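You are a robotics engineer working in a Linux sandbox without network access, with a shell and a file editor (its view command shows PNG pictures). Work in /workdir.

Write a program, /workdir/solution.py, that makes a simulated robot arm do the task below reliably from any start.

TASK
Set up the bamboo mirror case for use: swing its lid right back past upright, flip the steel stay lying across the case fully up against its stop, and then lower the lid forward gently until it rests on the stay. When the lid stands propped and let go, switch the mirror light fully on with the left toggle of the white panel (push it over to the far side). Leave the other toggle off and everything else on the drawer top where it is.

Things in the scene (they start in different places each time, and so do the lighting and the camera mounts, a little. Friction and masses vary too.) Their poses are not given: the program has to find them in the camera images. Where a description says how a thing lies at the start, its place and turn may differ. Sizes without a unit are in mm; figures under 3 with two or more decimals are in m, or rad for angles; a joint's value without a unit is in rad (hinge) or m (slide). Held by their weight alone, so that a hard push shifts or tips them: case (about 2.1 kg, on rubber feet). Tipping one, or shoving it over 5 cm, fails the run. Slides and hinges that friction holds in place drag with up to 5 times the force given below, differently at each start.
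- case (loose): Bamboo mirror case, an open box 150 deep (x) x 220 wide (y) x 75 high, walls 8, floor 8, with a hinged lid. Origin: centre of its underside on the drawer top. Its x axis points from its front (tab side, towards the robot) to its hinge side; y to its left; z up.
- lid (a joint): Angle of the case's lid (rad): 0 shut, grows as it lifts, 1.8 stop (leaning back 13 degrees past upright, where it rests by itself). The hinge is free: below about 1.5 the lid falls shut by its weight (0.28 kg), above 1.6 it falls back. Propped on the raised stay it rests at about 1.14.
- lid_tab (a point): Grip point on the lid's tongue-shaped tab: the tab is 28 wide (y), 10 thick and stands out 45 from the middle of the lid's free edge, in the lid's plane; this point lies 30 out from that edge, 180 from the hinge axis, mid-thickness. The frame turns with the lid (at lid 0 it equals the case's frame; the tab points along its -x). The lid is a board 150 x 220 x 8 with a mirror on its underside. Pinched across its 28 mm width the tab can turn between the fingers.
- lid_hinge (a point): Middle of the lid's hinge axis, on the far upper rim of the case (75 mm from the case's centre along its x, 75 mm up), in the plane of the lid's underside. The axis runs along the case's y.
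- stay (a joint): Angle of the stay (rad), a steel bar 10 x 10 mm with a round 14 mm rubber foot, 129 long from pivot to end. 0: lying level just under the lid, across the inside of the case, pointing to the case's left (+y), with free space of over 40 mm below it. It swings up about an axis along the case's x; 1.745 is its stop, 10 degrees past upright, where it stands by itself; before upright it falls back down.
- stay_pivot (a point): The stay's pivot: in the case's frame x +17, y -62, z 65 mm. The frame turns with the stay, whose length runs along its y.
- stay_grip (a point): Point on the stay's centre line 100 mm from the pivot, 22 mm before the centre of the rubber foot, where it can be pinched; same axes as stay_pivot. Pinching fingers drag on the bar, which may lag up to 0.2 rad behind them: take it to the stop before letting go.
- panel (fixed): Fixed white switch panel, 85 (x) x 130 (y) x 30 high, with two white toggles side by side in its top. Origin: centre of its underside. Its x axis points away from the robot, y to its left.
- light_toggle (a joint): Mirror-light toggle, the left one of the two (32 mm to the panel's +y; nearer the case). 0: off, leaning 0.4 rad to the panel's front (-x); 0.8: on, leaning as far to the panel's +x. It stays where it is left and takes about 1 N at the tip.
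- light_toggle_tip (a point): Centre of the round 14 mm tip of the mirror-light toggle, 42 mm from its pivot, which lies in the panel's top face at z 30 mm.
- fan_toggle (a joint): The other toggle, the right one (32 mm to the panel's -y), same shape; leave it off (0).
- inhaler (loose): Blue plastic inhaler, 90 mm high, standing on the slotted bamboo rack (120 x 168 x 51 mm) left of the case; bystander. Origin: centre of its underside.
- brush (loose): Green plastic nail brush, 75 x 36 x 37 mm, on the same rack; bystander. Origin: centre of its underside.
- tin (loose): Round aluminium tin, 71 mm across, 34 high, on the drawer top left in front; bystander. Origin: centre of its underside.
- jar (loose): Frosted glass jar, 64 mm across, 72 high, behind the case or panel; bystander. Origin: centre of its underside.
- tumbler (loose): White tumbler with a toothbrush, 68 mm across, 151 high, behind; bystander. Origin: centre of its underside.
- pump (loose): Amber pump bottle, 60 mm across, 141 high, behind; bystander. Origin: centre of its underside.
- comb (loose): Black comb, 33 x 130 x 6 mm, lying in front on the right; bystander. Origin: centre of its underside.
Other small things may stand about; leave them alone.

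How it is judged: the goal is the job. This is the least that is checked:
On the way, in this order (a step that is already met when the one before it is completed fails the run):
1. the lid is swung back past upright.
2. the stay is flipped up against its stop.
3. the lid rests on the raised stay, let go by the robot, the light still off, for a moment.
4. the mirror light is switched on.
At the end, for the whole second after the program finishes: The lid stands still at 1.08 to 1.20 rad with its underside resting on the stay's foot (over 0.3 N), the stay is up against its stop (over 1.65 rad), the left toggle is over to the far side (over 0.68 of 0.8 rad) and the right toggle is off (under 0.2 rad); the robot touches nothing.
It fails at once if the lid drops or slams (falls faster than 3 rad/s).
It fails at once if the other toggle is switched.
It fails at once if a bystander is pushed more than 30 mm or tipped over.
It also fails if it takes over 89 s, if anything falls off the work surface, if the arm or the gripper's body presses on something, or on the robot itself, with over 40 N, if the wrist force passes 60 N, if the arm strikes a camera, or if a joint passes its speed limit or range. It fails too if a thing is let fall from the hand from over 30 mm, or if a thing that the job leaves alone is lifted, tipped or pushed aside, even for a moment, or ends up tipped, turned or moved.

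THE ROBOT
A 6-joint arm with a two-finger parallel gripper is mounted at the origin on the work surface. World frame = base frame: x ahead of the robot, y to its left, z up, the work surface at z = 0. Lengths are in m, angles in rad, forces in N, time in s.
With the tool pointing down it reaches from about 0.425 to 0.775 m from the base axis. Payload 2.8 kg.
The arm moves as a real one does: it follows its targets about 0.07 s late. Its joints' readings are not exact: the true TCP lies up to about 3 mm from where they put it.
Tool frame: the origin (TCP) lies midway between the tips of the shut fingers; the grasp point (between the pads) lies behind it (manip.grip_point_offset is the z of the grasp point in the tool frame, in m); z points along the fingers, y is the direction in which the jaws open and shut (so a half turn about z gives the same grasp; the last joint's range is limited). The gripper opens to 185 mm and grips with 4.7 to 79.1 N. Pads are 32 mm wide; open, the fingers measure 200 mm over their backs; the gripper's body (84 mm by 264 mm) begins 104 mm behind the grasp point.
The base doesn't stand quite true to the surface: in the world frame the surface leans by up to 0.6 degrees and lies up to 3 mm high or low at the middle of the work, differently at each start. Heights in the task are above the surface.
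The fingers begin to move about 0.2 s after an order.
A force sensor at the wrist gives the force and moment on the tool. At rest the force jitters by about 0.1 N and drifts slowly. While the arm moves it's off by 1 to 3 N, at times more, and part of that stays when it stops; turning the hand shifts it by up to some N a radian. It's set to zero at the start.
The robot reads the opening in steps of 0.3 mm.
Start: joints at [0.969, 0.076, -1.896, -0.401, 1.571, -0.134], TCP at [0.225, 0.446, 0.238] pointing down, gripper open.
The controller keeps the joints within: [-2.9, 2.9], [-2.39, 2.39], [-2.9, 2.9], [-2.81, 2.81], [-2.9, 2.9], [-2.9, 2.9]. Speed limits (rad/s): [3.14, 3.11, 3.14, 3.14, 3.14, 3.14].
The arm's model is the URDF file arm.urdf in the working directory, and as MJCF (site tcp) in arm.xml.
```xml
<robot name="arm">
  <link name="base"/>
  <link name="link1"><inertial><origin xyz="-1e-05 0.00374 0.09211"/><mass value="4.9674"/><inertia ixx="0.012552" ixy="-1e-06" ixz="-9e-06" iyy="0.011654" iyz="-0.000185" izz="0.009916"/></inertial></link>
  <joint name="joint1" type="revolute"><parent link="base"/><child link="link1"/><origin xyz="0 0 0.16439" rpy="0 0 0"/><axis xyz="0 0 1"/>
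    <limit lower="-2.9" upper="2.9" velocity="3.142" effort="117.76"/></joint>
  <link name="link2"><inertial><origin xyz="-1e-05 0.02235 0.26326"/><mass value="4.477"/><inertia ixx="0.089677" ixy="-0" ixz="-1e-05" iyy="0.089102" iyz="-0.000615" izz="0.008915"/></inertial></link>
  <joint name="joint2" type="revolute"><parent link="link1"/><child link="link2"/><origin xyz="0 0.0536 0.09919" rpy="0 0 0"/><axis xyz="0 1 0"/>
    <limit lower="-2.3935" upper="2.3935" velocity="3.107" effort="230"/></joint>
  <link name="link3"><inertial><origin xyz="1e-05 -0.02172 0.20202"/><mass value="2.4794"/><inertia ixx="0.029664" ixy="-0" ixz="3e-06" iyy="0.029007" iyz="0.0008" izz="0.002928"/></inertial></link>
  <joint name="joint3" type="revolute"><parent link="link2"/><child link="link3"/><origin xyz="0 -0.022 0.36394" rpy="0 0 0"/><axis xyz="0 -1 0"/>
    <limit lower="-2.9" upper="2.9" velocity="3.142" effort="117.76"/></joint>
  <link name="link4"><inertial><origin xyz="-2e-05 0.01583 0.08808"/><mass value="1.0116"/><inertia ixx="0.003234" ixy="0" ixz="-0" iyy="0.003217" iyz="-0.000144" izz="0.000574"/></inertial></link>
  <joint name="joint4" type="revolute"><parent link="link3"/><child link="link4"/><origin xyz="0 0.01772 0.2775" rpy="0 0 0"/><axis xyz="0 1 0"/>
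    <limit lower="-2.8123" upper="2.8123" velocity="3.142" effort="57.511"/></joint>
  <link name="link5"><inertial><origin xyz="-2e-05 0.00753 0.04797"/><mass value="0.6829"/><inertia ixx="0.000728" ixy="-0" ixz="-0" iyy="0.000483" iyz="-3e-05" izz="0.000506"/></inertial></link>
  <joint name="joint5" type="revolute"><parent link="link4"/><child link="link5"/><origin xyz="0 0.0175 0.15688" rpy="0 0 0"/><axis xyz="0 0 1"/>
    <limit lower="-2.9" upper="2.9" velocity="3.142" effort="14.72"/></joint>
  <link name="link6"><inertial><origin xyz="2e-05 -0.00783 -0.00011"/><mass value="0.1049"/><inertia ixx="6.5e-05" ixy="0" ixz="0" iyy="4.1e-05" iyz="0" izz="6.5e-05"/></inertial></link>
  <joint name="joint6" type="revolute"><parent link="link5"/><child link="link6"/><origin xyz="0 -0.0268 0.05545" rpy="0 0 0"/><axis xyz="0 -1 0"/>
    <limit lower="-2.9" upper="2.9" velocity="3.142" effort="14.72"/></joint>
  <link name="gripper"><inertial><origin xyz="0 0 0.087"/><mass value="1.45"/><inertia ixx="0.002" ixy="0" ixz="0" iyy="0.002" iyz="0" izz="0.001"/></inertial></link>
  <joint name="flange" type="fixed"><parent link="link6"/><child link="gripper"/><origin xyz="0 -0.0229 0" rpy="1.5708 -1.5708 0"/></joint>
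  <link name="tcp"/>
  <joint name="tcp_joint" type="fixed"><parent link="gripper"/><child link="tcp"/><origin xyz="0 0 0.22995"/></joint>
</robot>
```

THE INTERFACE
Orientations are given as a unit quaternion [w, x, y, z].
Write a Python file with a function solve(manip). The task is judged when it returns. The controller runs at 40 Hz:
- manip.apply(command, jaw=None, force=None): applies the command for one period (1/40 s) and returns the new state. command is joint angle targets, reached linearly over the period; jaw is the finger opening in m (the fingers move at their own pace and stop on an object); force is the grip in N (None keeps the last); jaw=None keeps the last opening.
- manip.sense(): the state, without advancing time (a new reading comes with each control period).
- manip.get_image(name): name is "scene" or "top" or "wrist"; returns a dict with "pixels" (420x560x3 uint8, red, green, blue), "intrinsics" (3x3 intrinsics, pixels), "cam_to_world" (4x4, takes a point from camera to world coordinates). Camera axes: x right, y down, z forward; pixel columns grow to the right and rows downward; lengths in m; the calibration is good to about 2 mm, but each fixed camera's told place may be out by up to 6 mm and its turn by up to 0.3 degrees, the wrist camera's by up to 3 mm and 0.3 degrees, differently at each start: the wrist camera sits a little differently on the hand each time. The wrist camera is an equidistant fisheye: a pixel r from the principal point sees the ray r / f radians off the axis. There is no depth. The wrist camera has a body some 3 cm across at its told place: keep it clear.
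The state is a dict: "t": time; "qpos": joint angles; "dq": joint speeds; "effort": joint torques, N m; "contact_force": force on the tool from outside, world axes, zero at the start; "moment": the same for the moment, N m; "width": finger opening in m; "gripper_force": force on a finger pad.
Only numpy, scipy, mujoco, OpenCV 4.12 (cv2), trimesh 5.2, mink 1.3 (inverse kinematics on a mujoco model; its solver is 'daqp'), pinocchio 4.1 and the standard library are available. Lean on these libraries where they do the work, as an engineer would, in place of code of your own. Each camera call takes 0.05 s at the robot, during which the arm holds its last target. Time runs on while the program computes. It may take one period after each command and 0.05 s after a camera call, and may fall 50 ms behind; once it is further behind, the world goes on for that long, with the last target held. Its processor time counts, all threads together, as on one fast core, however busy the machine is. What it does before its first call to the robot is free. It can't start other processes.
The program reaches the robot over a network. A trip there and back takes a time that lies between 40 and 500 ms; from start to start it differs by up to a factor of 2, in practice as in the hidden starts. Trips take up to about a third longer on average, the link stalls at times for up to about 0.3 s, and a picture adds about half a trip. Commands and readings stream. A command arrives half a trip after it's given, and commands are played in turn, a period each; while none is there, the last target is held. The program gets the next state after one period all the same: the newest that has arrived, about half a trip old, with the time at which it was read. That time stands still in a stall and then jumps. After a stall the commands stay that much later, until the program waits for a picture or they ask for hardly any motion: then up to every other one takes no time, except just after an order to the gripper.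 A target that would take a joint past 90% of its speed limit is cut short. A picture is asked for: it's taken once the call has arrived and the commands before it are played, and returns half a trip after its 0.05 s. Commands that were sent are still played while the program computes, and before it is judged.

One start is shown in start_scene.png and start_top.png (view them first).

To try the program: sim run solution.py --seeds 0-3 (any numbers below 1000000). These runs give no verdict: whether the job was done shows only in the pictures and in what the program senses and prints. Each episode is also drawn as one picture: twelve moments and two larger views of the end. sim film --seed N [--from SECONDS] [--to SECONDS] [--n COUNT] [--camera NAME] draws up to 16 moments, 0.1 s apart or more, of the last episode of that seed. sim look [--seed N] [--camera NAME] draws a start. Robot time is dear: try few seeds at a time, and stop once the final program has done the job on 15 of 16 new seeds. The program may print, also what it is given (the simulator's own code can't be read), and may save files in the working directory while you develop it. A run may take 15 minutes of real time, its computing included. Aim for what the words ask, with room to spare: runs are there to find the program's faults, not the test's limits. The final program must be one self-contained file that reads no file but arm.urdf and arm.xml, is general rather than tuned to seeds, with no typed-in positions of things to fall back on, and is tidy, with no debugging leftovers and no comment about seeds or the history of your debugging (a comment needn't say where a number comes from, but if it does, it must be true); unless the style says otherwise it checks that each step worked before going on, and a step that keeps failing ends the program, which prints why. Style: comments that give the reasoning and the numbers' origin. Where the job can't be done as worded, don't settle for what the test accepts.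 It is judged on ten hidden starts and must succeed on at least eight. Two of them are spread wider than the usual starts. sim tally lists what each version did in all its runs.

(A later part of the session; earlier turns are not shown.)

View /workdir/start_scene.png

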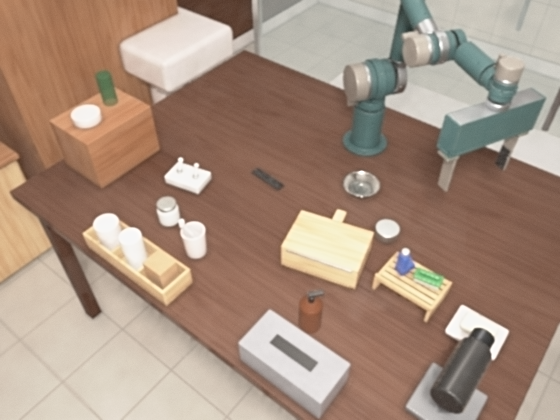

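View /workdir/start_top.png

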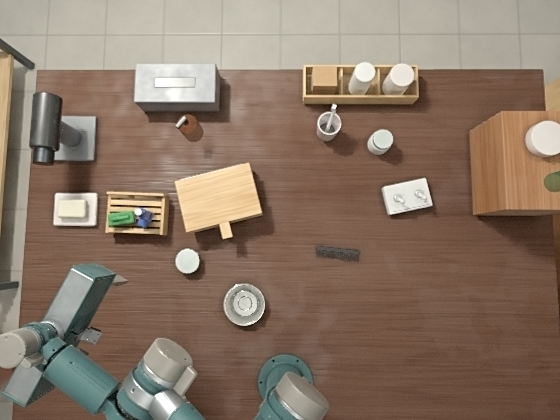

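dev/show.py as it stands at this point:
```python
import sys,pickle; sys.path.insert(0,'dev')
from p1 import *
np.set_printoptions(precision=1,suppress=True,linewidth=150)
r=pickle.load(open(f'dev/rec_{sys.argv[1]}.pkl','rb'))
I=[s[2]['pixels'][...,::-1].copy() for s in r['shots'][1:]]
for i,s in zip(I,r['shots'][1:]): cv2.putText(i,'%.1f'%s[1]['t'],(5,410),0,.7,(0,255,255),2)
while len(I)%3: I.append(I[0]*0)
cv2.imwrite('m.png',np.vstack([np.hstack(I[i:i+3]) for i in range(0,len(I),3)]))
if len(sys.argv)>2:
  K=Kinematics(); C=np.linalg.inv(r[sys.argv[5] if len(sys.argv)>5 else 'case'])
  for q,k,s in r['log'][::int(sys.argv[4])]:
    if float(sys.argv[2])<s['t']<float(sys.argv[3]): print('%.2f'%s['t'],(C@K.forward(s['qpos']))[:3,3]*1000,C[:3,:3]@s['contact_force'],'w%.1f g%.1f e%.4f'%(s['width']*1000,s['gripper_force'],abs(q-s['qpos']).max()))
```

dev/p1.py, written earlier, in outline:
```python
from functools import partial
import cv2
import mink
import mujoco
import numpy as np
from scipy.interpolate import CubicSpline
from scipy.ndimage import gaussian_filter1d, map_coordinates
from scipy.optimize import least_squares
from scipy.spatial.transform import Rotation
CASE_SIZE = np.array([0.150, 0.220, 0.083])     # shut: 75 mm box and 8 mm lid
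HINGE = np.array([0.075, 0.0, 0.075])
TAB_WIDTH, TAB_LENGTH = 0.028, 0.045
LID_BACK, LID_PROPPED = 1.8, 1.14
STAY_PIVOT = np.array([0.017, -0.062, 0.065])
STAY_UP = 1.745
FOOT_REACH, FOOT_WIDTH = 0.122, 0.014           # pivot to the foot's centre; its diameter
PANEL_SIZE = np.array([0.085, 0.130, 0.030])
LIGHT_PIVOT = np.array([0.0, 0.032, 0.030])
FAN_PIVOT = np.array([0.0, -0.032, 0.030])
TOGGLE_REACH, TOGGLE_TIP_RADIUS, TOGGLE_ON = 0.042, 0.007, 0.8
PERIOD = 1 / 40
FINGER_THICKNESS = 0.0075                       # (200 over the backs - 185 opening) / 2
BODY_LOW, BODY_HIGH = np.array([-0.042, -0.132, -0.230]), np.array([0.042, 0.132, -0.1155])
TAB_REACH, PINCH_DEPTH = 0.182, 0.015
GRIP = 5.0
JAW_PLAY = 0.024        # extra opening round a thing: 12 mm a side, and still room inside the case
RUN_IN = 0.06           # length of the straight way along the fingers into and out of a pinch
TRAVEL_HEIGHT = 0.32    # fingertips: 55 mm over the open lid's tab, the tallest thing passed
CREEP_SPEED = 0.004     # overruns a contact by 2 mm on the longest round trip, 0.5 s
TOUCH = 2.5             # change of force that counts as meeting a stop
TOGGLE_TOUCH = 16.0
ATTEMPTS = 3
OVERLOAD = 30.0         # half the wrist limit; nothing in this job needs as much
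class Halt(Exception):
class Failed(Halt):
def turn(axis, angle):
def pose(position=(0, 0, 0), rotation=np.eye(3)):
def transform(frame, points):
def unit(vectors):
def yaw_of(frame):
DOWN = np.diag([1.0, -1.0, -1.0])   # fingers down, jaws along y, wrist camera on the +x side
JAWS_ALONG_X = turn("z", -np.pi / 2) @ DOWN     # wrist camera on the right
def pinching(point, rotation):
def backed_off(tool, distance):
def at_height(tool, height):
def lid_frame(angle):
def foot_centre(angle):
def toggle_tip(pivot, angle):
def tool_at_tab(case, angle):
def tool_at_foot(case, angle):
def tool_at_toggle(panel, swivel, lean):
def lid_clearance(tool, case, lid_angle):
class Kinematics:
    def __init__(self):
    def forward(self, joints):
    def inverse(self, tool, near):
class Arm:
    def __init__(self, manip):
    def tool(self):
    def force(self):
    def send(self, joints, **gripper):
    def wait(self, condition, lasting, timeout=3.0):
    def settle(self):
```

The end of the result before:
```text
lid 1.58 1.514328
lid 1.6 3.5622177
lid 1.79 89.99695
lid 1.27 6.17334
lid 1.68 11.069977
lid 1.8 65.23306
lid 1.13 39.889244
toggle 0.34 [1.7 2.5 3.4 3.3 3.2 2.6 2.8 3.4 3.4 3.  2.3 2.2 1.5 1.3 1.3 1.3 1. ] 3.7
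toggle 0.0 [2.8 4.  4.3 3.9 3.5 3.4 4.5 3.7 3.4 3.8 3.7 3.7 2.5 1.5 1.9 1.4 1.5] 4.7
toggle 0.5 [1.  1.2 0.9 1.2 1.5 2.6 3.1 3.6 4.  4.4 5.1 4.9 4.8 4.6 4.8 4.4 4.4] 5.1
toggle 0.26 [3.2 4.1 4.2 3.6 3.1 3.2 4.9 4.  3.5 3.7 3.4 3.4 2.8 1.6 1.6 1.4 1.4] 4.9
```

```bash
cd /workdir; sim run dev/run.py --seeds 5,6,25 2>&1 | tee dev/out.txt
```

```text
seed 5: ran (60.63 s, 1.31 s of it while the program computed)
  peaks (forces smoothed over 0.04 s; joint_speed as a share of its limit): {'wrist_N': 26.03, 'joint_speed': 0.5}
  printed:
    fit case 1.0 [ 2.   1.5  3.6  1.1 -1.   1.2 -0.1  1.3  1.2 -1.6 -0.2 -0.1]
    stop True 15.8167 [-1.5  0.3  0.6]
    lid 1.8 95.20331
    foot 85.18035
    shift [ 1.5 -0.8 -0. ]
    shift [ 1.5 -1.6 -0. ] 0.013209
    stop True 34.4917 [ 0.6 -3.2 -0.5]
    foot 70.551506
    stay 1.75
    stop True 45.8167 [ 1.4 -0.5  1.6]
    lid 1.14 53.662582
    fit panel 1.0 [ 5.9 -7.9 -2.6 -0.2  0.  -7.4  0.   0.2 -0.6 -0.1 -0.  -0. ]
    push True -0.0021 [ 0. -1.  0.]
    toggle 0.82 [0.8 1.  0.9 1.  1.3 1.9 2.3 2.8 3.1 3.5 3.8 3.5 3.2 3.2 3.7 4.4 3.6] 4.5
    toggle 0.28 [2.5 3.8 4.2 4.  3.4 4.1 5.6 4.9 3.9 4.1 4.3 3.5 2.3 1.6 1.6 1.5 1. ] 5.8
    Stopped: the other toggle is seen at 0.28 rad, not off
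    rec 417245 case (array([0.45 , 0.225, 0.004]), np.float64(-0.18))
seed 6: ran (59.28 s, 1.25 s of it while the program computed)
  peaks (forces smoothed over 0.04 s; joint_speed as a share of its limit): {'wrist_N': 23.51, 'joint_speed': 0.5}
  printed:
    fit case 0.9739583333333334 [  4.4   4.8   6.3  -1.    0.8 -10.8   0.1  -0.7   1.5   0.6   0.2   0. ]
    stop True 16.8167 [ 0.2 -0.1 -0. ]
    lid 1.79 51.574768
    foot 117.32825
    shift [-0.7 -2.2  0. ]
    shift [-0.8 -2.  -0. ] 0.01295
    stop True 33.8417 [ 2.1 -4.   1. ]
    foot 52.50271
    stay 1.74
    stop True 45.3083 [ 0.1 -0.9 -0.1]
    lid 1.14 50.548584
    fit panel 1.0 [  1.2  -2.7   2.   -0.    0.  -17.8   0.   -0.1   0.5   0.    0.    0. ]
    push True -0.0016 [ 0. -1.  0.]
    toggle 0.82 [1.3 1.4 1.4 1.3 1.8 2.7 3.  3.2 3.6 4.3 4.7 4.1 4.2 4.6 4.9 5.  4.7] 5.4
    toggle 0.46 [3.2 4.1 4.  3.3 3.3 3.9 5.6 4.9 4.  5.8 5.1 4.8 4.  2.7 2.1 2.7 2.3] 6.1
    Stopped: the other toggle is seen at 0.46 rad, not off
    rec 434164 case (array([0.618, 0.006, 0.006]), np.float64(-0.49))
seed 25: ran (78.57 s, 1.37 s of it while the program computed)
  peaks (forces smoothed over 0.04 s; joint_speed as a share of its limit): {'wrist_N': 26.87, 'joint_speed': 0.5}
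  printed:
    fit case 0.8020833333333334 [ 10.7   2.1   4.1  -0.2   0.2 -24.2   2.4  -0.9   0.8   0.6   2.2   0.4]
    stop True 18.9083 [-2.7  0.9 -2.2]
    lid 1.79 70.92857
    foot 122.74239
    shift [-0.  -3.8 -0. ]
    shift [-0.  -3.8 -0. ] 0.01295
    stop True 34.4583 [ 0.4 -3.4 -0.3]
    foot 59.00585
    stay 1.74
    stop True 47.575 [ 2.2 -0.5  0.5]
    lid 1.12 70.4469
    fit panel 1.0 [ 4.3 -2.9  0.4 -0.   0.2 -7.4  0.  -0.   0.1 -0.  -0.  -0. ]
    push True -0.0031 [ 0. -1.  0.]
    toggle 0.32 [3.2 2.6 3.4 2.9 4.6 6.  5.8 6.5 5.8 5.5 5.5 4.9 4.2 3.6 4.1 5.2 4.7] 6.5
    toggle 0.0 [3.5 5.6 6.3 6.4 5.6 5.  5.2 4.5 4.  3.5 3.3 3.2 2.2 1.5 1.5 1.2 1.4] 7.0
    switch_on, attempt 1: the light toggle is seen at 0.32 rad and its stop was felt
    push True -0.0032 [ 0. -1.  0.]
    toggle 0.32 [3.1 2.7 3.3 2.9 4.2 6.1 6.  6.7 5.9 5.4 5.6 4.8 4.1 3.5 4.1 5.1 4.6] 6.7
    toggle 0.0 [3.6 5.7 6.2 6.4 5.5 5.  5.1 4.7 3.9 3.4 3.2 3.1 2.2 1.5 1.4 1.3 1.4] 7.0
    switch_on, attempt 2: the light toggle is seen at 0.32 rad and its stop was felt
    push True -0.0033 [ 0. -1.  0.]
    toggle 0.32 [3.1 2.5 3.3 2.9 4.6 6.  5.7 6.5 5.9 5.6 5.4 4.9 4.4 3.6 4.2 5.2 4.6] 6.5
    toggle 0.0 [3.6 5.7 6.3 6.4 5.5 5.  5.1 4.5 4.1 3.4 3.2 3.2 2.3 1.6 1.5 1.2 1.5] 7.0
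    switch_on, attempt 3: the light toggle is seen at 0.32 rad and its stop was felt
    Stopped: switch_on failed 3 times
    rec 519031 case (array([ 0.547, -0.139,  0.004]), np.float64(-0.56))
seed 5 drawn, picture: /workdir/pics/film_7_5.png
seed 6 drawn, picture: /workdir/pics/film_7_6.png
seed 25 drawn, picture: /workdir/pics/film_7_25.png
3 run
```

```bash
cd /workdir; python3 dev/show.py 519031 11 48 16; python3 dev/show.py 519031 54.5 59.5 4 panel; python3 - <<'E'
import sys,pickle,time; sys.path.insert(0,'dev')
from p1 import *
rows=[]
for t in ('417245','434164','519031'):
    r=pickle.load(open(f'dev/rec_{t}.pkl','rb')); V=[View(s[2],True,r['mount']) for s in r['shots']]
    o=[]
    for v in V[7:9]:
        c=v.project(transform(r['panel'],[0,0,.04])).astype(int)-70
        im=cv2.resize(v.pixels[c[1]:c[1]+140,c[0]:c[0]+140,::-1].astype('uint8'),None,fx=4,fy=4,interpolation=cv2.INTER_CUBIC)
        for u in v.project(transform(r['panel'],[toggle_tip(p,a) for p in (LIGHT_PIVOT,FAN_PIVOT) for a in (0,.8)])): cv2.circle(im,tuple(((u-c+.5)*4).astype(int)),2,(0,0,255),-1)
        o.append(im)
    rows.append(np.vstack(o))
cv2.imwrite('m0.png',np.hstack(rows))
E
```

View /workdir/m0.png

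View /workdir/m.png

```text
11.38 [-107.1   -0.3   63.9] [-1.3  3.5 -1.2] w28.0 g5.0 e0.0008
11.79 [-107.1   -0.3   63.9] [ 0.2  2.3 -1.3] w28.0 g5.0 e0.0007
12.19 [-107.1   -0.3   65.9] [ 3.1  2.9 -2. ] w28.0 g5.0 e0.0104
12.58 [-106.6   -0.2   75.5] [ 1.   0.9 -1.7] w28.0 g5.0 e0.0207
12.98 [-103.8   -0.1   93.1] [-0.5  0.8 -2.6] w28.0 g5.0 e0.0281
13.38 [-97.2   0.1 117.1] [ 0.1  0.5 -1.8] w28.0 g5.0 e0.0341
13.78 [-85.4   0.4 144.7] [ 1.6 -4.6 -2.7] w28.0 g5.0 e0.0333
14.18 [-66.    0.5 173.5] [-0.3 -1.7 -2.6] w28.0 g5.0 e0.0383
14.58 [-39.9   0.6 201.6] [ 4.2  3.3 -5.8] w28.0 g5.0 e0.0418
14.99 [ -8.2   0.7 221.7] [-2.1  4.7  2.3] w28.0 g5.0 e0.0385
15.38 [ 23.4   0.8 233.9] [-1.5  5.5  0.5] w28.0 g5.0 e0.0368
15.78 [ 51.8   0.8 239.6] [-1.4  5.8  2. ] w28.0 g5.0 e0.0342
16.19 [ 79.9   0.9 240.9] [-0.6  6.1  0.6] w28.0 g5.0 e0.0233
16.59 [100.2   0.9 239.2] [-0.   6.3 -0.2] w28.0 g5.0 e0.0159
16.98 [112.7   0.9 237. ] [-0.5  6.3 -0.5] w28.0 g5.0 e0.0110
17.39 [117.4   0.9 236. ] [-0.6  6.2 -0.4] w28.0 g5.0 e0.0069
17.78 [118.    1.  235.8] [-0.3  5.8 -0.7] w28.0 g5.0 e0.0079
18.18 [119.5   0.9 235.5] [-0.4  6.2 -0.3] w28.0 g5.0 e0.0080
18.59 [121.1   0.9 235.1] [-0.7  5.8 -0.6] w28.0 g5.0 e0.0079
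18.98 [122.    0.9 234.8] [-4.9  4.7  1.7] w28.0 g5.0 e0.0062
19.39 [123.   -1.5 235.5] [-0.3  0.2  0.2] w48.7 g0.0 e0.0041
19.79 [120.   -2.4 242.7] [-0.3  0.4 -2.1] w52.1 g0.0 e0.0709
20.19 [106.8  -3.6 295.6] [-0.7  0.2  1.4] w52.1 g0.0 e0.0071
20.84 [105.1  -0.4 295.1] [ 0.2 -0.2  0. ] w52.1 g0.0 e0.0011
21.23 [ 99.1   4.3 294.4] [-0.1  0.1  0.4] w39.9 g0.0 e0.1789
21.63 [ 61.6  22.3 302.2] [-2.6  0.5 -0.7] w38.1 g0.0 e0.2785
22.04 [ 16.2  43.7 311. ] [-0.5  0.4 -1.3] w38.1 g0.0 e0.1734
22.44 [ -2.9  52.2 315.1] [-0.2  0.1 -0. ] w38.1 g0.0 e0.0777
22.82 [ -2.2  52.5 246.9] [-1.2  0.2  1.7] w38.1 g0.0 e0.3036
23.23 [ -4.   51.8 113.9] [ 0.1 -1.1 -2. ] w38.1 g0.0 e0.0466
23.64 [ -3.6  51.5 105.1] [-0.2 -0.   0.7] w38.1 g0.0 e0.0010
24.23 [ -3.4  51.5 105.7] [-0.3 -0.2  1.4] w38.1 g0.0 e0.0395
24.62 [ 8.7 50.8 73.1] [-0.3  0.1  0.2] w38.1 g0.0 e0.0557
25.03 [20.1 50.9 49.2] [-0.   0.1 -0.1] w38.1 g0.0 e0.0011
25.43 [20.3 50.9 49.4] [-0.2 -0.1  0.4] w38.1 g0.0 e0.0009
25.83 [21.3 51.  50.3] [ 2.1 -0.2  0.1] w12.9 g5.0 e0.0015
26.22 [21.5 51.  51. ] [-1.5 -1.5 -0. ] w12.9 g5.0 e0.0098
26.63 [21.6 50.7 56. ] [-5.4  1.6 -1.4] w13.2 g5.0 e0.0204
27.02 [21.3 49.6 66. ] [-4.3  0.6 -0.9] w13.2 g5.0 e0.0415
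27.43 [19.1 45.6 81.1] [8.6 4.  0.2] w13.2 g5.0 e0.0653
27.83 [16.3 39.7 97.7] [ 8.4 -1.7 -1.4] w13.2 g5.0 e0.0849
28.23 [ 15.   29.  117.1] [ 7.5  0.2 -1.7] w13.2 g5.0 e0.0955
28.62 [ 13.6  14.7 134.8] [5.8 0.2 0.5] w13.2 g5.0 e0.0982
29.03 [ 12.3  -3.7 150.2] [6.  1.4 0.3] w12.9 g5.0 e0.0829
29.43 [ 11.4 -23.5 161.1] [5.7 1.6 1.6] w12.9 g5.0 e0.0666
29.83 [ 10.8 -43.  167.5] [4.9 1.7 4. ] w12.9 g5.0 e0.0471
30.23 [ 11.  -60.6 170.1] [0.2 1.2 6.9] w12.9 g5.0 e0.0317
30.62 [ 10.9 -74.5 170.6] [1.5 0.1 4.9] w12.9 g5.0 e0.0228
31.03 [ 11.2 -83.2 170.4] [ 0.2 -0.   1.7] w12.9 g5.0 e0.0093
31.43 [ 11.6 -85.9 169.9] [-3.9 -0.4  6.2] w12.9 g5.0 e0.0012
31.82 [ 11.6 -86.6 169.8] [-3.6 -0.5  5.8] w12.9 g5.0 e0.0035
32.23 [ 11.7 -88.2 169.6] [-4.3 -0.8  7. ] w12.9 g5.0 e0.0036
32.62 [ 11.8 -89.7 169.3] [-4.3 -0.9  7.4] w12.9 g5.0 e0.0038
33.02 [ 11.9 -91.3 169. ] [-4.4 -0.8  7.8] w12.9 g5.0 e0.0038
33.42 [ 11.9 -92.9 168.7] [-4.5 -1.   7.8] w12.9 g5.0 e0.0038
33.81 [ 12.  -94.4 168.4] [-4.  -0.9  7.7] w12.9 g5.0 e0.0041
34.23 [ 12.  -95.3 168.2] [-4.2  2.   8.4] w12.9 g5.0 e0.0036
34.62 [ 12.1 -95.2 168.1] [-4.7  1.7  8.2] w12.9 g5.0 e0.0033
35.02 [ 11.9 -95.3 167.5] [-0.1 -0.1  0.3] w37.6 g0.0 e0.0014
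35.42 [ 11.  -95.3 181.7] [-1.5  0.1 -0. ] w38.1 g0.0 e0.0961
35.83 [ 14.3 -95.6 227.1] [0.  1.8 0.1] w38.1 g0.0 e0.0368
36.03 [  12.8 -120.2  232.1] [ 0.4  0.2 -0.1] w38.1 g0.0 e0.0814
36.63 [  14.1 -165.9  246.1] [-0.6  0.1  0.3] w38.1 g0.0 e0.0006
37.23 [  14.  -165.9  246.1] [-0.   0.6 -0.2] w38.1 g0.0 e0.0739
37.62 [  27.8 -139.9  258.2] [ 0.1  1.5 -0.1] w52.1 g0.0 e0.2299
37.98 [ 55.6 -91.1 279.9] [1.2 1.4 0.1] w52.1 g0.0 e0.3449
38.42 [ 80.8 -47.3 298.1] [ 0.6 -0.7  1.6] w52.1 g0.0 e0.3630
38.83 [102.8  -6.9 314.3] [-0.9  0.2  2. ] w52.1 g0.0 e0.0595
39.23 [108.8  -0.7 304.7] [-0.4  0.5 -0.7] w52.1 g0.0 e0.0364
39.62 [111.6   0.3 283.1] [0.2 0.8 0.4] w52.1 g0.0 e0.0846
40.02 [121.7   1.6 243.3] [ 0.1  0.2 -0.5] w52.1 g0.0 e0.0210
40.41 [124.6  -0.1 236.3] [-0.3  0.3  0.3] w52.1 g0.0 e0.0011
40.83 [124.7  -0.  236.3] [-0.3  0.3  0.1] w34.7 g0.0 e0.0011
41.23 [124.6   0.8 236.3] [0.8 3.2 2. ] w28.0 g5.0 e0.0031
41.62 [124.5   0.8 236.4] [ 0.1  3.2 -1. ] w28.0 g5.0 e0.0032
42.01 [124.6   0.2 236.5] [-1.   5.2 -4. ] w28.0 g5.0 e0.0010
42.41 [124.6  -0.2 236.5] [-1.6  4.  -6.5] w28.0 g5.0 e0.0011
42.82 [124.5  -0.2 236.5] [-1.3  4.  -6. ] w28.0 g5.0 e0.0011
43.20 [124.4  -0.1 236.5] [-1.3  1.5 -6.3] w28.0 g5.0 e0.0011
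43.62 [123.9   0.  236.8] [-2.  -0.3 -9.8] w28.0 g5.0 e0.0067
44.02 [116.8   0.1 241.1] [-0.4 -1.4 -4.8] w28.0 g5.0 e0.0172
44.42 [ 99.6   0.1 243.7] [ 1.4 -3.3  2.2] w28.0 g5.0 e0.0234
44.83 [ 76.1   0.2 244. ] [ 0.5 -3.6  5.5] w28.0 g5.0 e0.0255
45.23 [ 51.7   0.2 241.2] [-1.5 -4.4  5.2] w28.0 g5.0 e0.0240
45.62 [ 30.8   0.2 236.2] [-1.1 -4.7  3.5] w28.0 g5.0 e0.0189
46.01 [ 16.3   0.1 231.3] [-2.  -4.7  3.5] w28.0 g5.0 e0.0092
46.36 [ 10.6   0.1 228.9] [-1.6 -4.9  3.4] w28.0 g5.0 e0.0015
46.82 [ 10.    0.1 228.7] [-1.6 -4.5  3.8] w28.0 g5.0 e0.0018
47.23 [  8.5   0.1 228. ] [-0.5 -4.9  3.9] w28.0 g5.0 e0.0023
47.62 [  7.7   0.1 227.8] [ 3.7 -3.9  2.5] w28.0 g5.0 e0.0027
54.51 [-32.9  31.9  58.7] [0.3 0.3 0.3] w0.5 g0.0 e0.0114
54.61 [-29.4  32.   58.2] [-0.5  1.1  0.5] w0.5 g0.0 e0.0119
54.72 [-26.6  31.6  57.9] [-8.4  3.4  7.6] w0.5 g3.9 e0.0120
54.77 [-25.   31.2  58.1] [-8.2  2.8  7.7] w0.5 g3.8 e0.0156
54.92 [-19.6  30.6  58.6] [-5.5  1.   6.1] w0.5 g3.0 e0.0123
55.02 [-17.9  30.6  58.6] [-6.5 -0.1  5.8] w0.5 g2.9 e0.0141
55.11 [-14.9  30.6  58.6] [-5.2  0.4  5.4] w0.5 g2.6 e0.0126
55.22 [-11.4  30.6  58.6] [-4.5  0.4  4.8] w0.5 g2.4 e0.0091
55.32 [-8.9 30.8 58.5] [-5.  -0.6  4.2] w0.5 g2.5 e0.0058
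55.42 [-7.3 30.8 58.3] [-6.8 -1.3  4.6] w0.5 g3.8 e0.0030
55.52 [-6.5 30.8 58.3] [-6.7 -1.2  4.9] w0.5 g3.7 e0.0022
55.62 [-6.3 30.8 58.3] [-6.5 -1.   5. ] w0.5 g3.7 e0.0021
55.72 [-6.3 30.8 58.3] [-6.5 -1.   4.9] w0.5 g3.7 e0.0021
55.82 [-6.3 30.8 58.3] [-6.5 -1.   4.9] w0.5 g3.7 e0.0023
55.92 [-6.2 30.8 58.3] [-6.6 -1.3  4.3] w0.5 g3.7 e0.0027
56.01 [-5.7 30.8 58.2] [-6.2 -1.1  4.6] w0.5 g3.7 e0.0027
56.11 [-5.3 30.8 58.2] [-6.5 -1.1  4.7] w0.5 g3.7 e0.0026
56.12 [-5.3 30.8 58.2] [-6.3 -1.2  4.6] w0.5 g3.7 e0.0033
56.32 [-4.7 30.8 58.2] [-6.4 -1.4  4.3] w0.5 g3.6 e0.0029
56.42 [-4.5 30.8 58.2] [-6.4 -1.6  3.8] w0.5 g3.6 e0.0032
56.50 [-4.2 30.8 58.1] [-6.5 -1.6  3.4] w0.5 g3.6 e0.0033
56.62 [-3.7 30.9 58.1] [-6.7 -1.9  3.1] w0.5 g3.5 e0.0033
56.72 [-3.3 30.9 58. ] [-6.7 -1.9  3.1] w0.5 g3.5 e0.0033
56.81 [-3.  30.9 58. ] [-6.3 -2.2  2.5] w0.5 g3.5 e0.0034
56.92 [-2.6 30.9 57.9] [-6.4 -2.1  2.7] w0.5 g3.4 e0.0033
57.02 [-2.3 30.9 57.9] [-6.6 -2.5  2.1] w0.5 g3.4 e0.0033
57.11 [-2.  30.9 57.8] [-6.4 -2.4  1.8] w0.5 g3.4 e0.0034
57.22 [-1.6 31.  57.8] [-6.6 -2.7  1.5] w0.5 g3.4 e0.0034
57.32 [-1.3 31.  57.7] [-6.5 -2.6  1.2] w0.5 g3.3 e0.0034
57.42 [-1.  31.  57.7] [-6.8 -2.7  1. ] w0.5 g3.3 e0.0035
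57.50 [-0.9 30.9 57.6] [-7.9 -2.3  1.7] w0.5 g4.0 e0.0038
57.61 [-0.8 30.9 57.6] [-9.3 -1.7  2.6] w0.5 g4.7 e0.0041
57.71 [-0.7 30.8 57.5] [-10.3  -1.    3.3] w0.5 g5.4 e0.0047
57.82 [-0.7 30.8 57.5] [-11.9  -0.2   4.3] w0.5 g6.2 e0.0054
57.92 [-0.6 30.7 57.4] [-13.1   0.7   5.3] w0.5 g7.0 e0.0060
57.99 [-0.6 30.7 57.4] [-14.    1.3   6.1] w0.5 g7.6 e0.0065
58.12 [-0.5 30.6 57.4] [-15.5   2.5   7.3] w0.5 g8.6 e0.0073
58.21 [-0.5 30.6 57.3] [-16.7   3.    8.6] w0.5 g9.4 e0.0073
58.31 [-0.4 30.5 57.3] [-18.1   3.9   9.6] w0.5 g10.3 e0.0045
58.41 [-0.4 30.5 57.2] [-19.    4.9  10.8] w0.5 g11.0 e0.0038
58.52 [-0.5 30.5 57.2] [-16.3   5.2  11.1] w0.5 g9.7 e0.0078
58.61 [-0.6 30.4 57.2] [-13.8   5.3  11.1] w0.5 g8.6 e0.0172
58.72 [-0.7 30.4 57.2] [-11.9   6.1  11. ] w0.5 g7.7 e0.0226
58.82 [-1.7 30.8 56.8] [-0.5 -1.   4.1] w0.5 g1.1 e0.0173
58.92 [-5.1 32.8 55.4] [ 0.4  0.3 -0.2] w0.5 g0.0 e0.0355
59.02 [-7.6 33.3 55.8] [-0.   1.2 -1.1] w0.5 g0.0 e0.0770
59.12 [-8.6 33.2 60.8] [ 0.9 -0.2 -1.8] w0.5 g0.0 e0.1169
59.22 [-10.7  35.5  70.2] [ 0.5  0.9 -2. ] w0.5 g0.0 e0.1227
59.31 [-11.8  35.   84.2] [ 0.7 -0.6  0.9] w0.5 g0.0 e0.1039
59.42 [-12.7  34.  101.1] [2.1 0.4 0.1] w0.5 g0.0 e0.0609
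```

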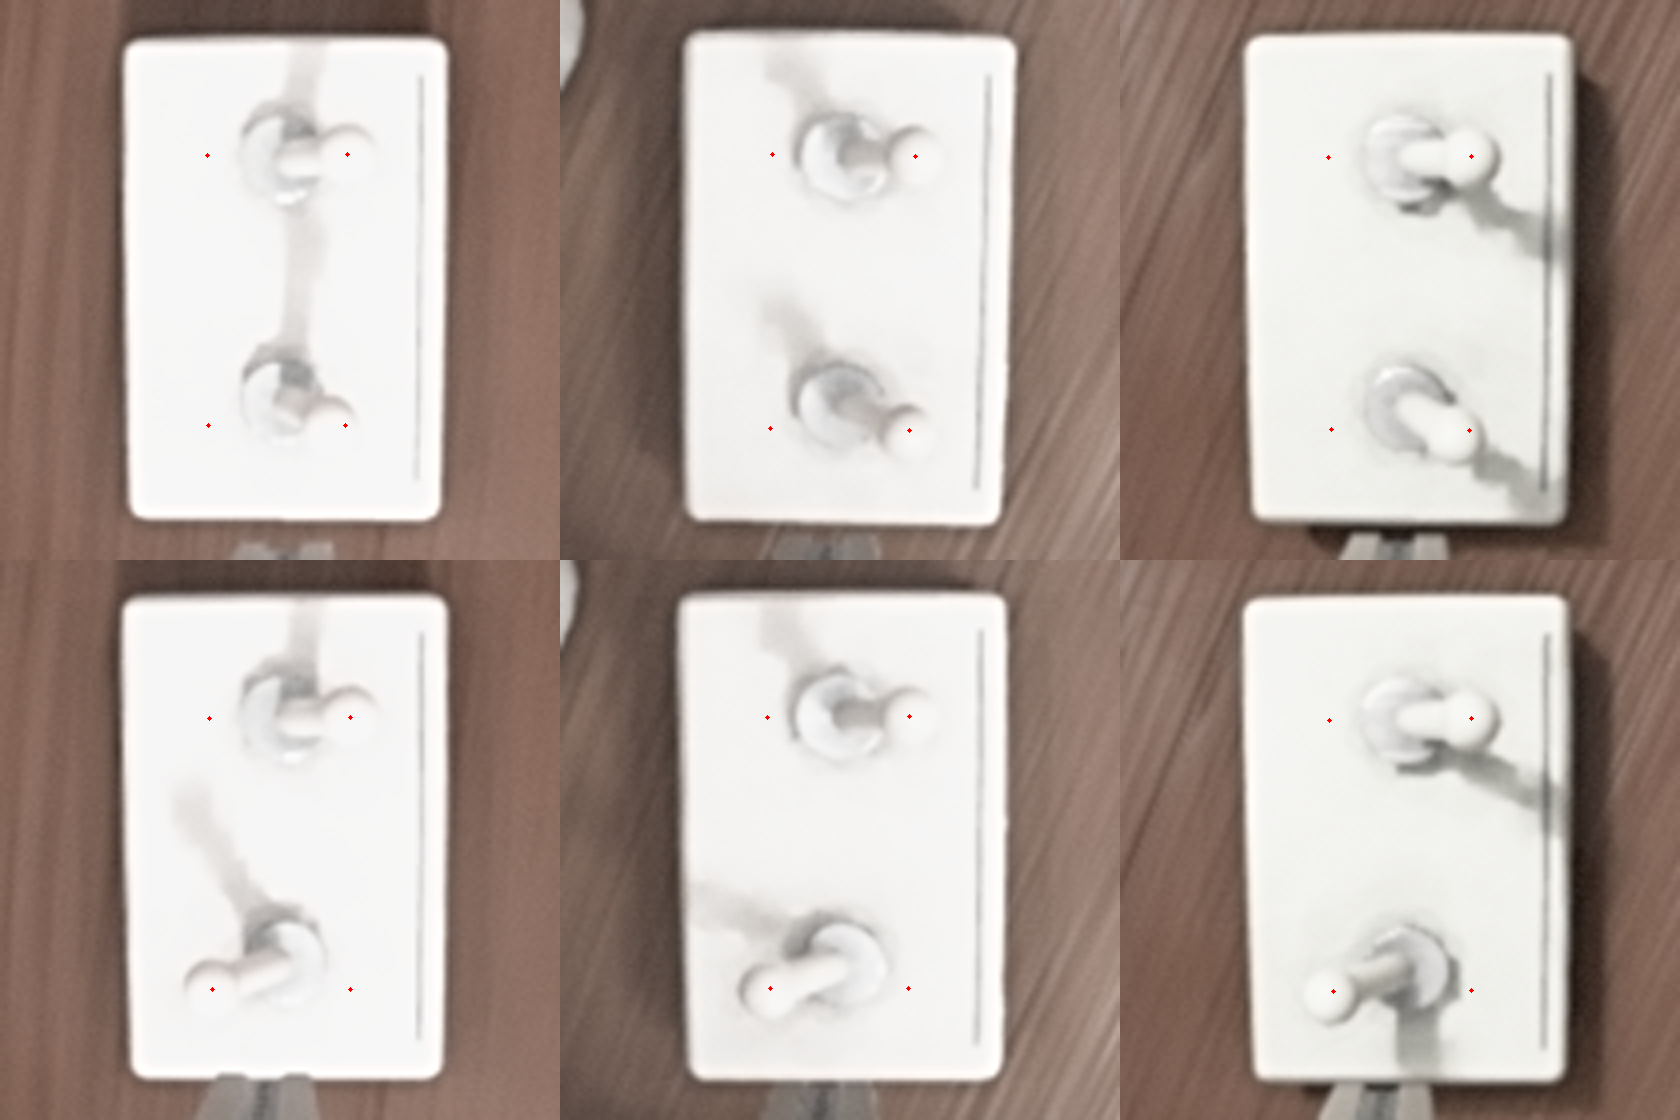

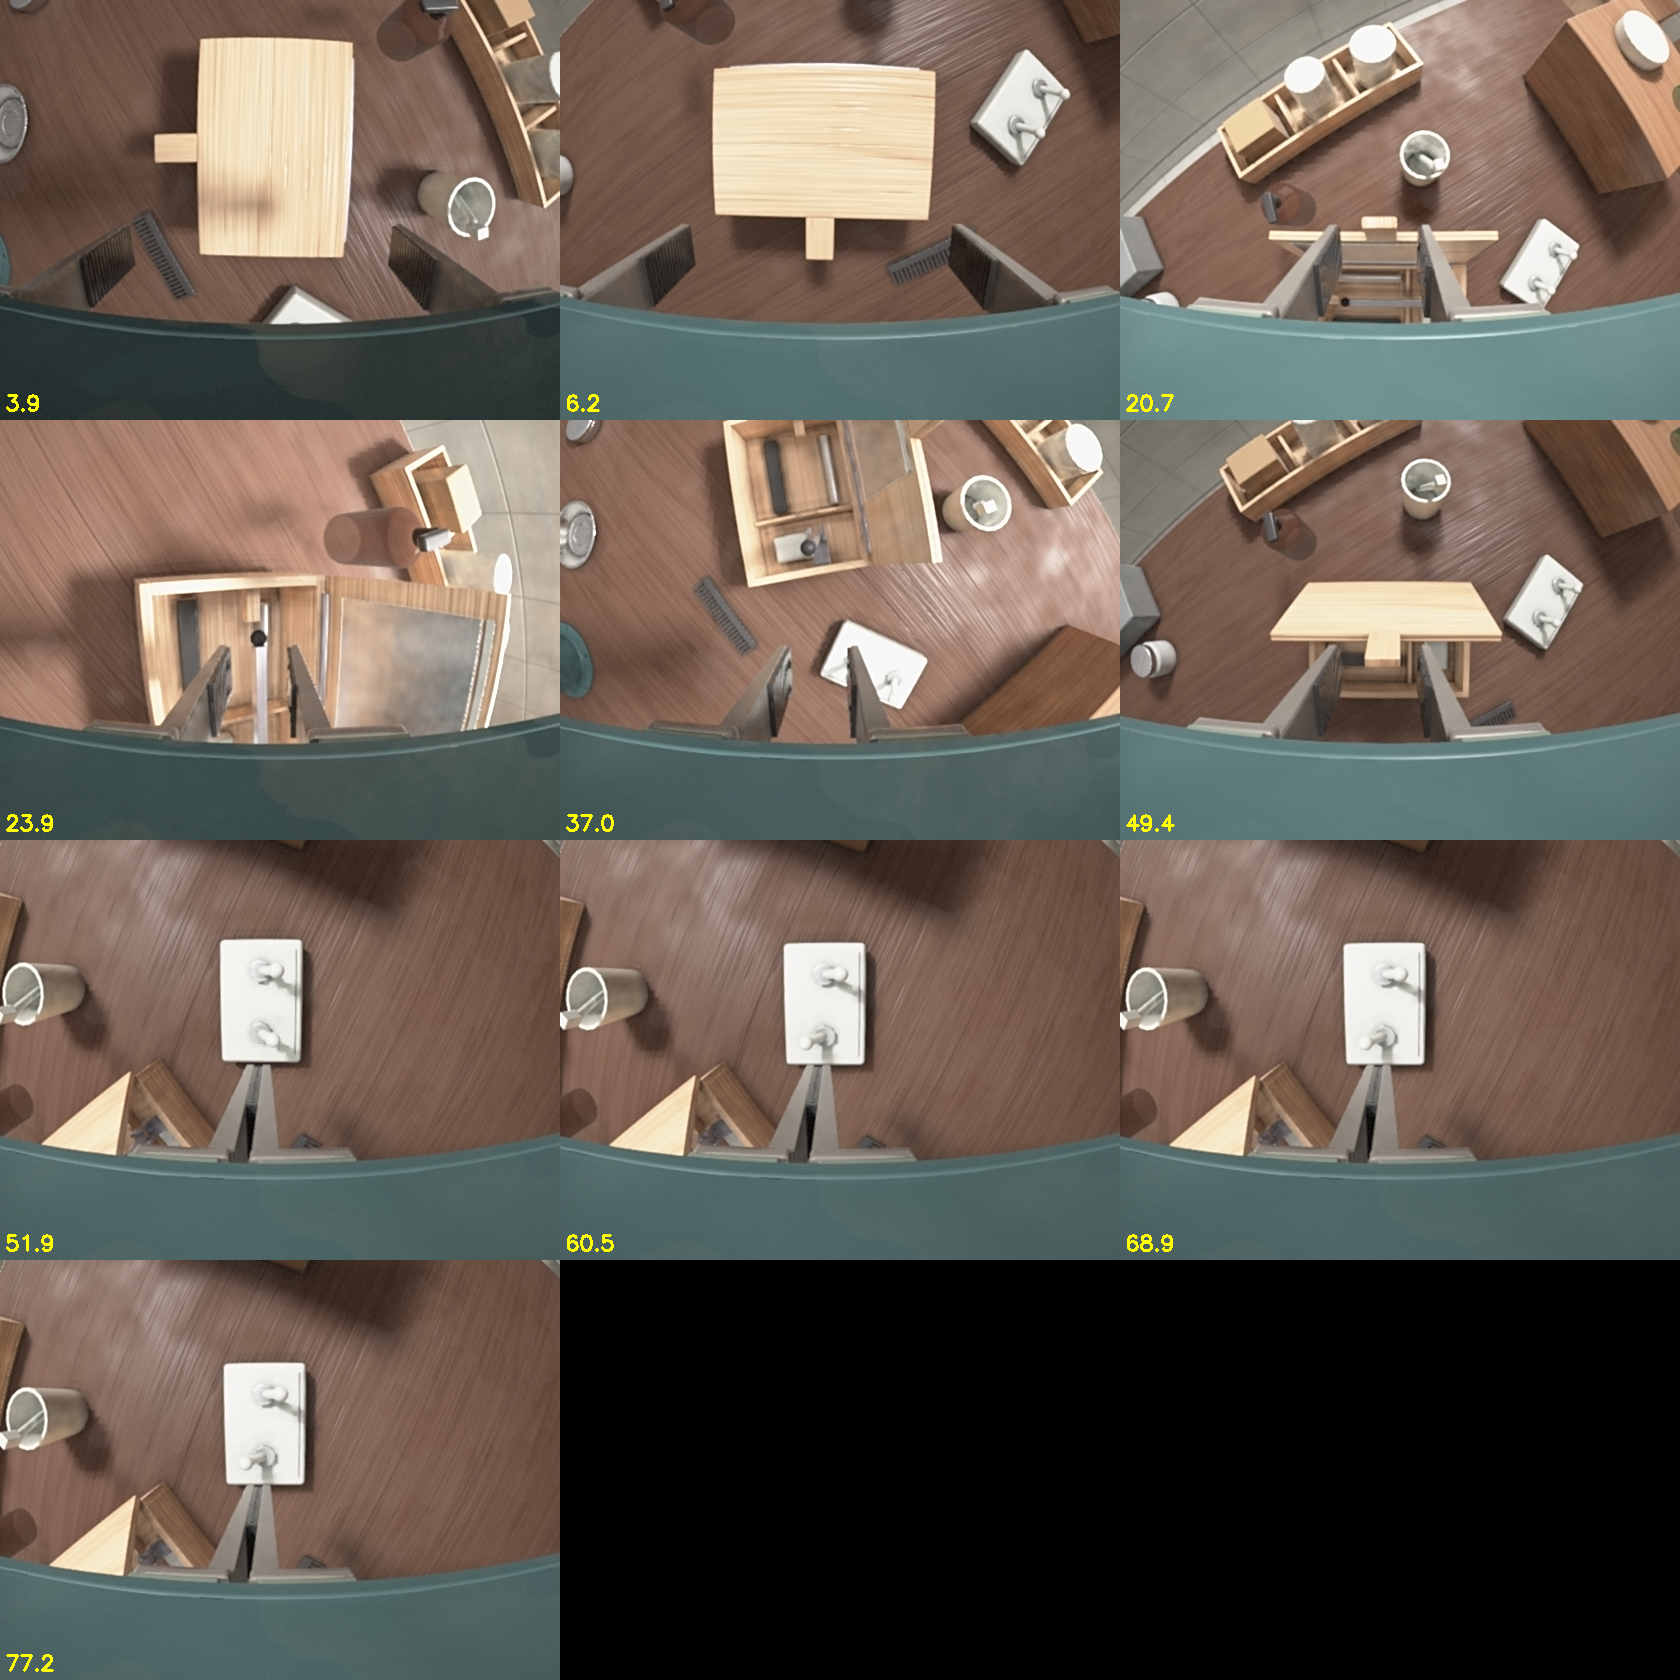

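```bash
cd /workdir; sim film --seed 6 --from 24 --to 33.8 --n 9 --camera wrist; python3 dev/show.py 434164 51.5 57 10 panel;python3 dev/show.py 417245 52.5 58 10 panel; cp $(ls -t pics/*.png | head -1) m1.png
```

View /workdir/m1.png

```text
picture: /workdir/pics/part_0_6.png
51.65 [-42.3  32.3  56.9] [-1.1 -2.  -0. ] w0.5 g0.0 e0.0048
51.90 [-39.3  32.8  57.9] [-0.6 -1.5  0.5] w0.5 g0.0 e0.0175
52.08 [-33.6  32.2  58.1] [-0.6 -1.1  0.5] w0.5 g0.0 e0.0256
52.38 [-28.2  31.9  57.7] [-4.8 -1.5  3.2] w0.5 g1.7 e0.0363
52.64 [-18.2  31.7  57.7] [-3.4 -2.1  2.9] w0.5 g1.0 e0.0288
52.89 [-9.9 32.2 57.5] [-2.4 -2.   2. ] w0.5 g0.8 e0.0147
53.13 [-5.8 32.2 57.4] [-2.6 -1.7  0.9] w0.5 g1.1 e0.0017
53.40 [-5.3 32.2 57.3] [-2.8 -1.7  0.9] w0.5 g1.1 e0.0004
53.65 [-5.1 32.1 57.4] [-3.2 -1.2  0.3] w0.5 g1.0 e0.0025
53.88 [-4.  32.1 57.4] [-3.2 -1.5 -0.3] w0.5 g1.0 e0.0025
54.14 [-2.9 32.1 57.3] [-2.9 -1.3 -0.7] w0.5 g0.9 e0.0023
54.39 [-2.  32.  57.4] [-3.1 -1.1 -1.3] w0.5 g0.9 e0.0022
54.64 [-0.9 31.9 57.5] [-3.5 -1.3 -1. ] w0.5 g0.9 e0.0021
54.89 [ 0.1 31.9 57.6] [-3.4 -1.4 -0.8] w0.5 g0.9 e0.0020
55.15 [ 0.5 31.7 57.3] [-7.7 -0.3  1. ] w0.5 g3.1 e0.0024
55.40 [ 0.8 31.6 57.1] [-12.4   2.2   4.5] w0.5 g6.0 e0.0031
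55.64 [ 1.  31.5 56.9] [-17.5   5.6   8.4] w0.5 g9.3 e0.0034
55.90 [ 1.  31.4 56.8] [-18.    7.9  10.9] w0.5 g9.9 e0.0034
56.13 [ 0.4 31.7 56.9] [-4.7  0.5  7. ] w0.5 g3.1 e0.0332
56.40 [-7.9 33.2 56.5] [-0.4 -2.  -0.1] w0.5 g0.0 e0.0331
56.64 [-12.3  34.2  74.3] [-0.8 -2.2 -0.6] w0.5 g0.0 e0.0815
56.90 [-14.   32.8 111.8] [-0.9 -1.9  0.7] w0.5 g0.0 e0.0362
52.67 [-42.4  32.2  56.9] [ 0.7 -1.8 -0. ] w0.5 g0.0 e0.0012
52.92 [-42.3  32.3  56.9] [ 0.4 -1.8  0.1] w0.5 g0.0 e0.0029
53.17 [-40.5  33.   57.6] [ 0.1 -1.6 -0.3] w0.5 g0.0 e0.0168
53.42 [-32.7  32.3  58.1] [ 0.3 -1.7  0. ] w0.5 g0.0 e0.0180
53.67 [-23.8  31.6  57.7] [-4.7 -0.9  4.9] w0.5 g2.5 e0.0173
53.92 [-14.3  31.4  57.8] [-3.3 -2.7  3.4] w0.5 g1.8 e0.0131
54.00 [-11.9  31.6  57.7] [-2.8 -2.4  3.1] w0.5 g1.7 e0.0198
54.42 [-7.6 32.  57.5] [-2.6 -3.1  2.9] w0.5 g1.7 e0.0069
54.66 [-5.5 32.  57.3] [-3.7 -2.9  2.3] w0.5 g2.3 e0.0002
54.84 [-5.5 32.  57.3] [-3.9 -2.8  2.3] w0.5 g2.3 e0.0022
55.16 [-5.1 32.  57.4] [-4.  -3.2  1. ] w0.5 g2.2 e0.0041
55.42 [-3.9 32.  57.3] [-3.8 -3.   0.1] w0.5 g2.2 e0.0038
55.67 [-3.  32.  57.3] [-4.2 -2.9 -0.2] w0.5 g2.1 e0.0037
55.92 [-2.  32.  57.2] [-4.3 -2.6 -1.2] w0.5 g2.0 e0.0039
56.17 [-1.1 32.1 57.2] [-4.6 -3.  -2.2] w0.5 g1.9 e0.0040
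56.42 [-0.1 32.1 57.1] [-5.1 -2.7 -1.8] w0.5 g2.1 e0.0040
56.67 [ 0.2 32.  56.8] [-10.2  -0.6   1.5] w0.5 g5.1 e0.0046
56.91 [ 0.4 31.8 56.6] [-15.3   1.7   5.5] w0.5 g8.3 e0.0055
57.16 [ 0.6 31.7 56.4] [-21.6   5.2  10.3] w0.5 g12.1 e0.0025
57.42 [ 0.6 31.6 56.4] [-20.5   6.7  11. ] w0.5 g11.8 e0.0326
57.67 [-2.7 33.8 56.4] [ 1.6 -1.2 -0.2] w0.5 g0.0 e0.0297
57.92 [-9.  33.3 63.2] [ 0.8 -2.  -2.3] w0.5 g0.0 e0.1054
```

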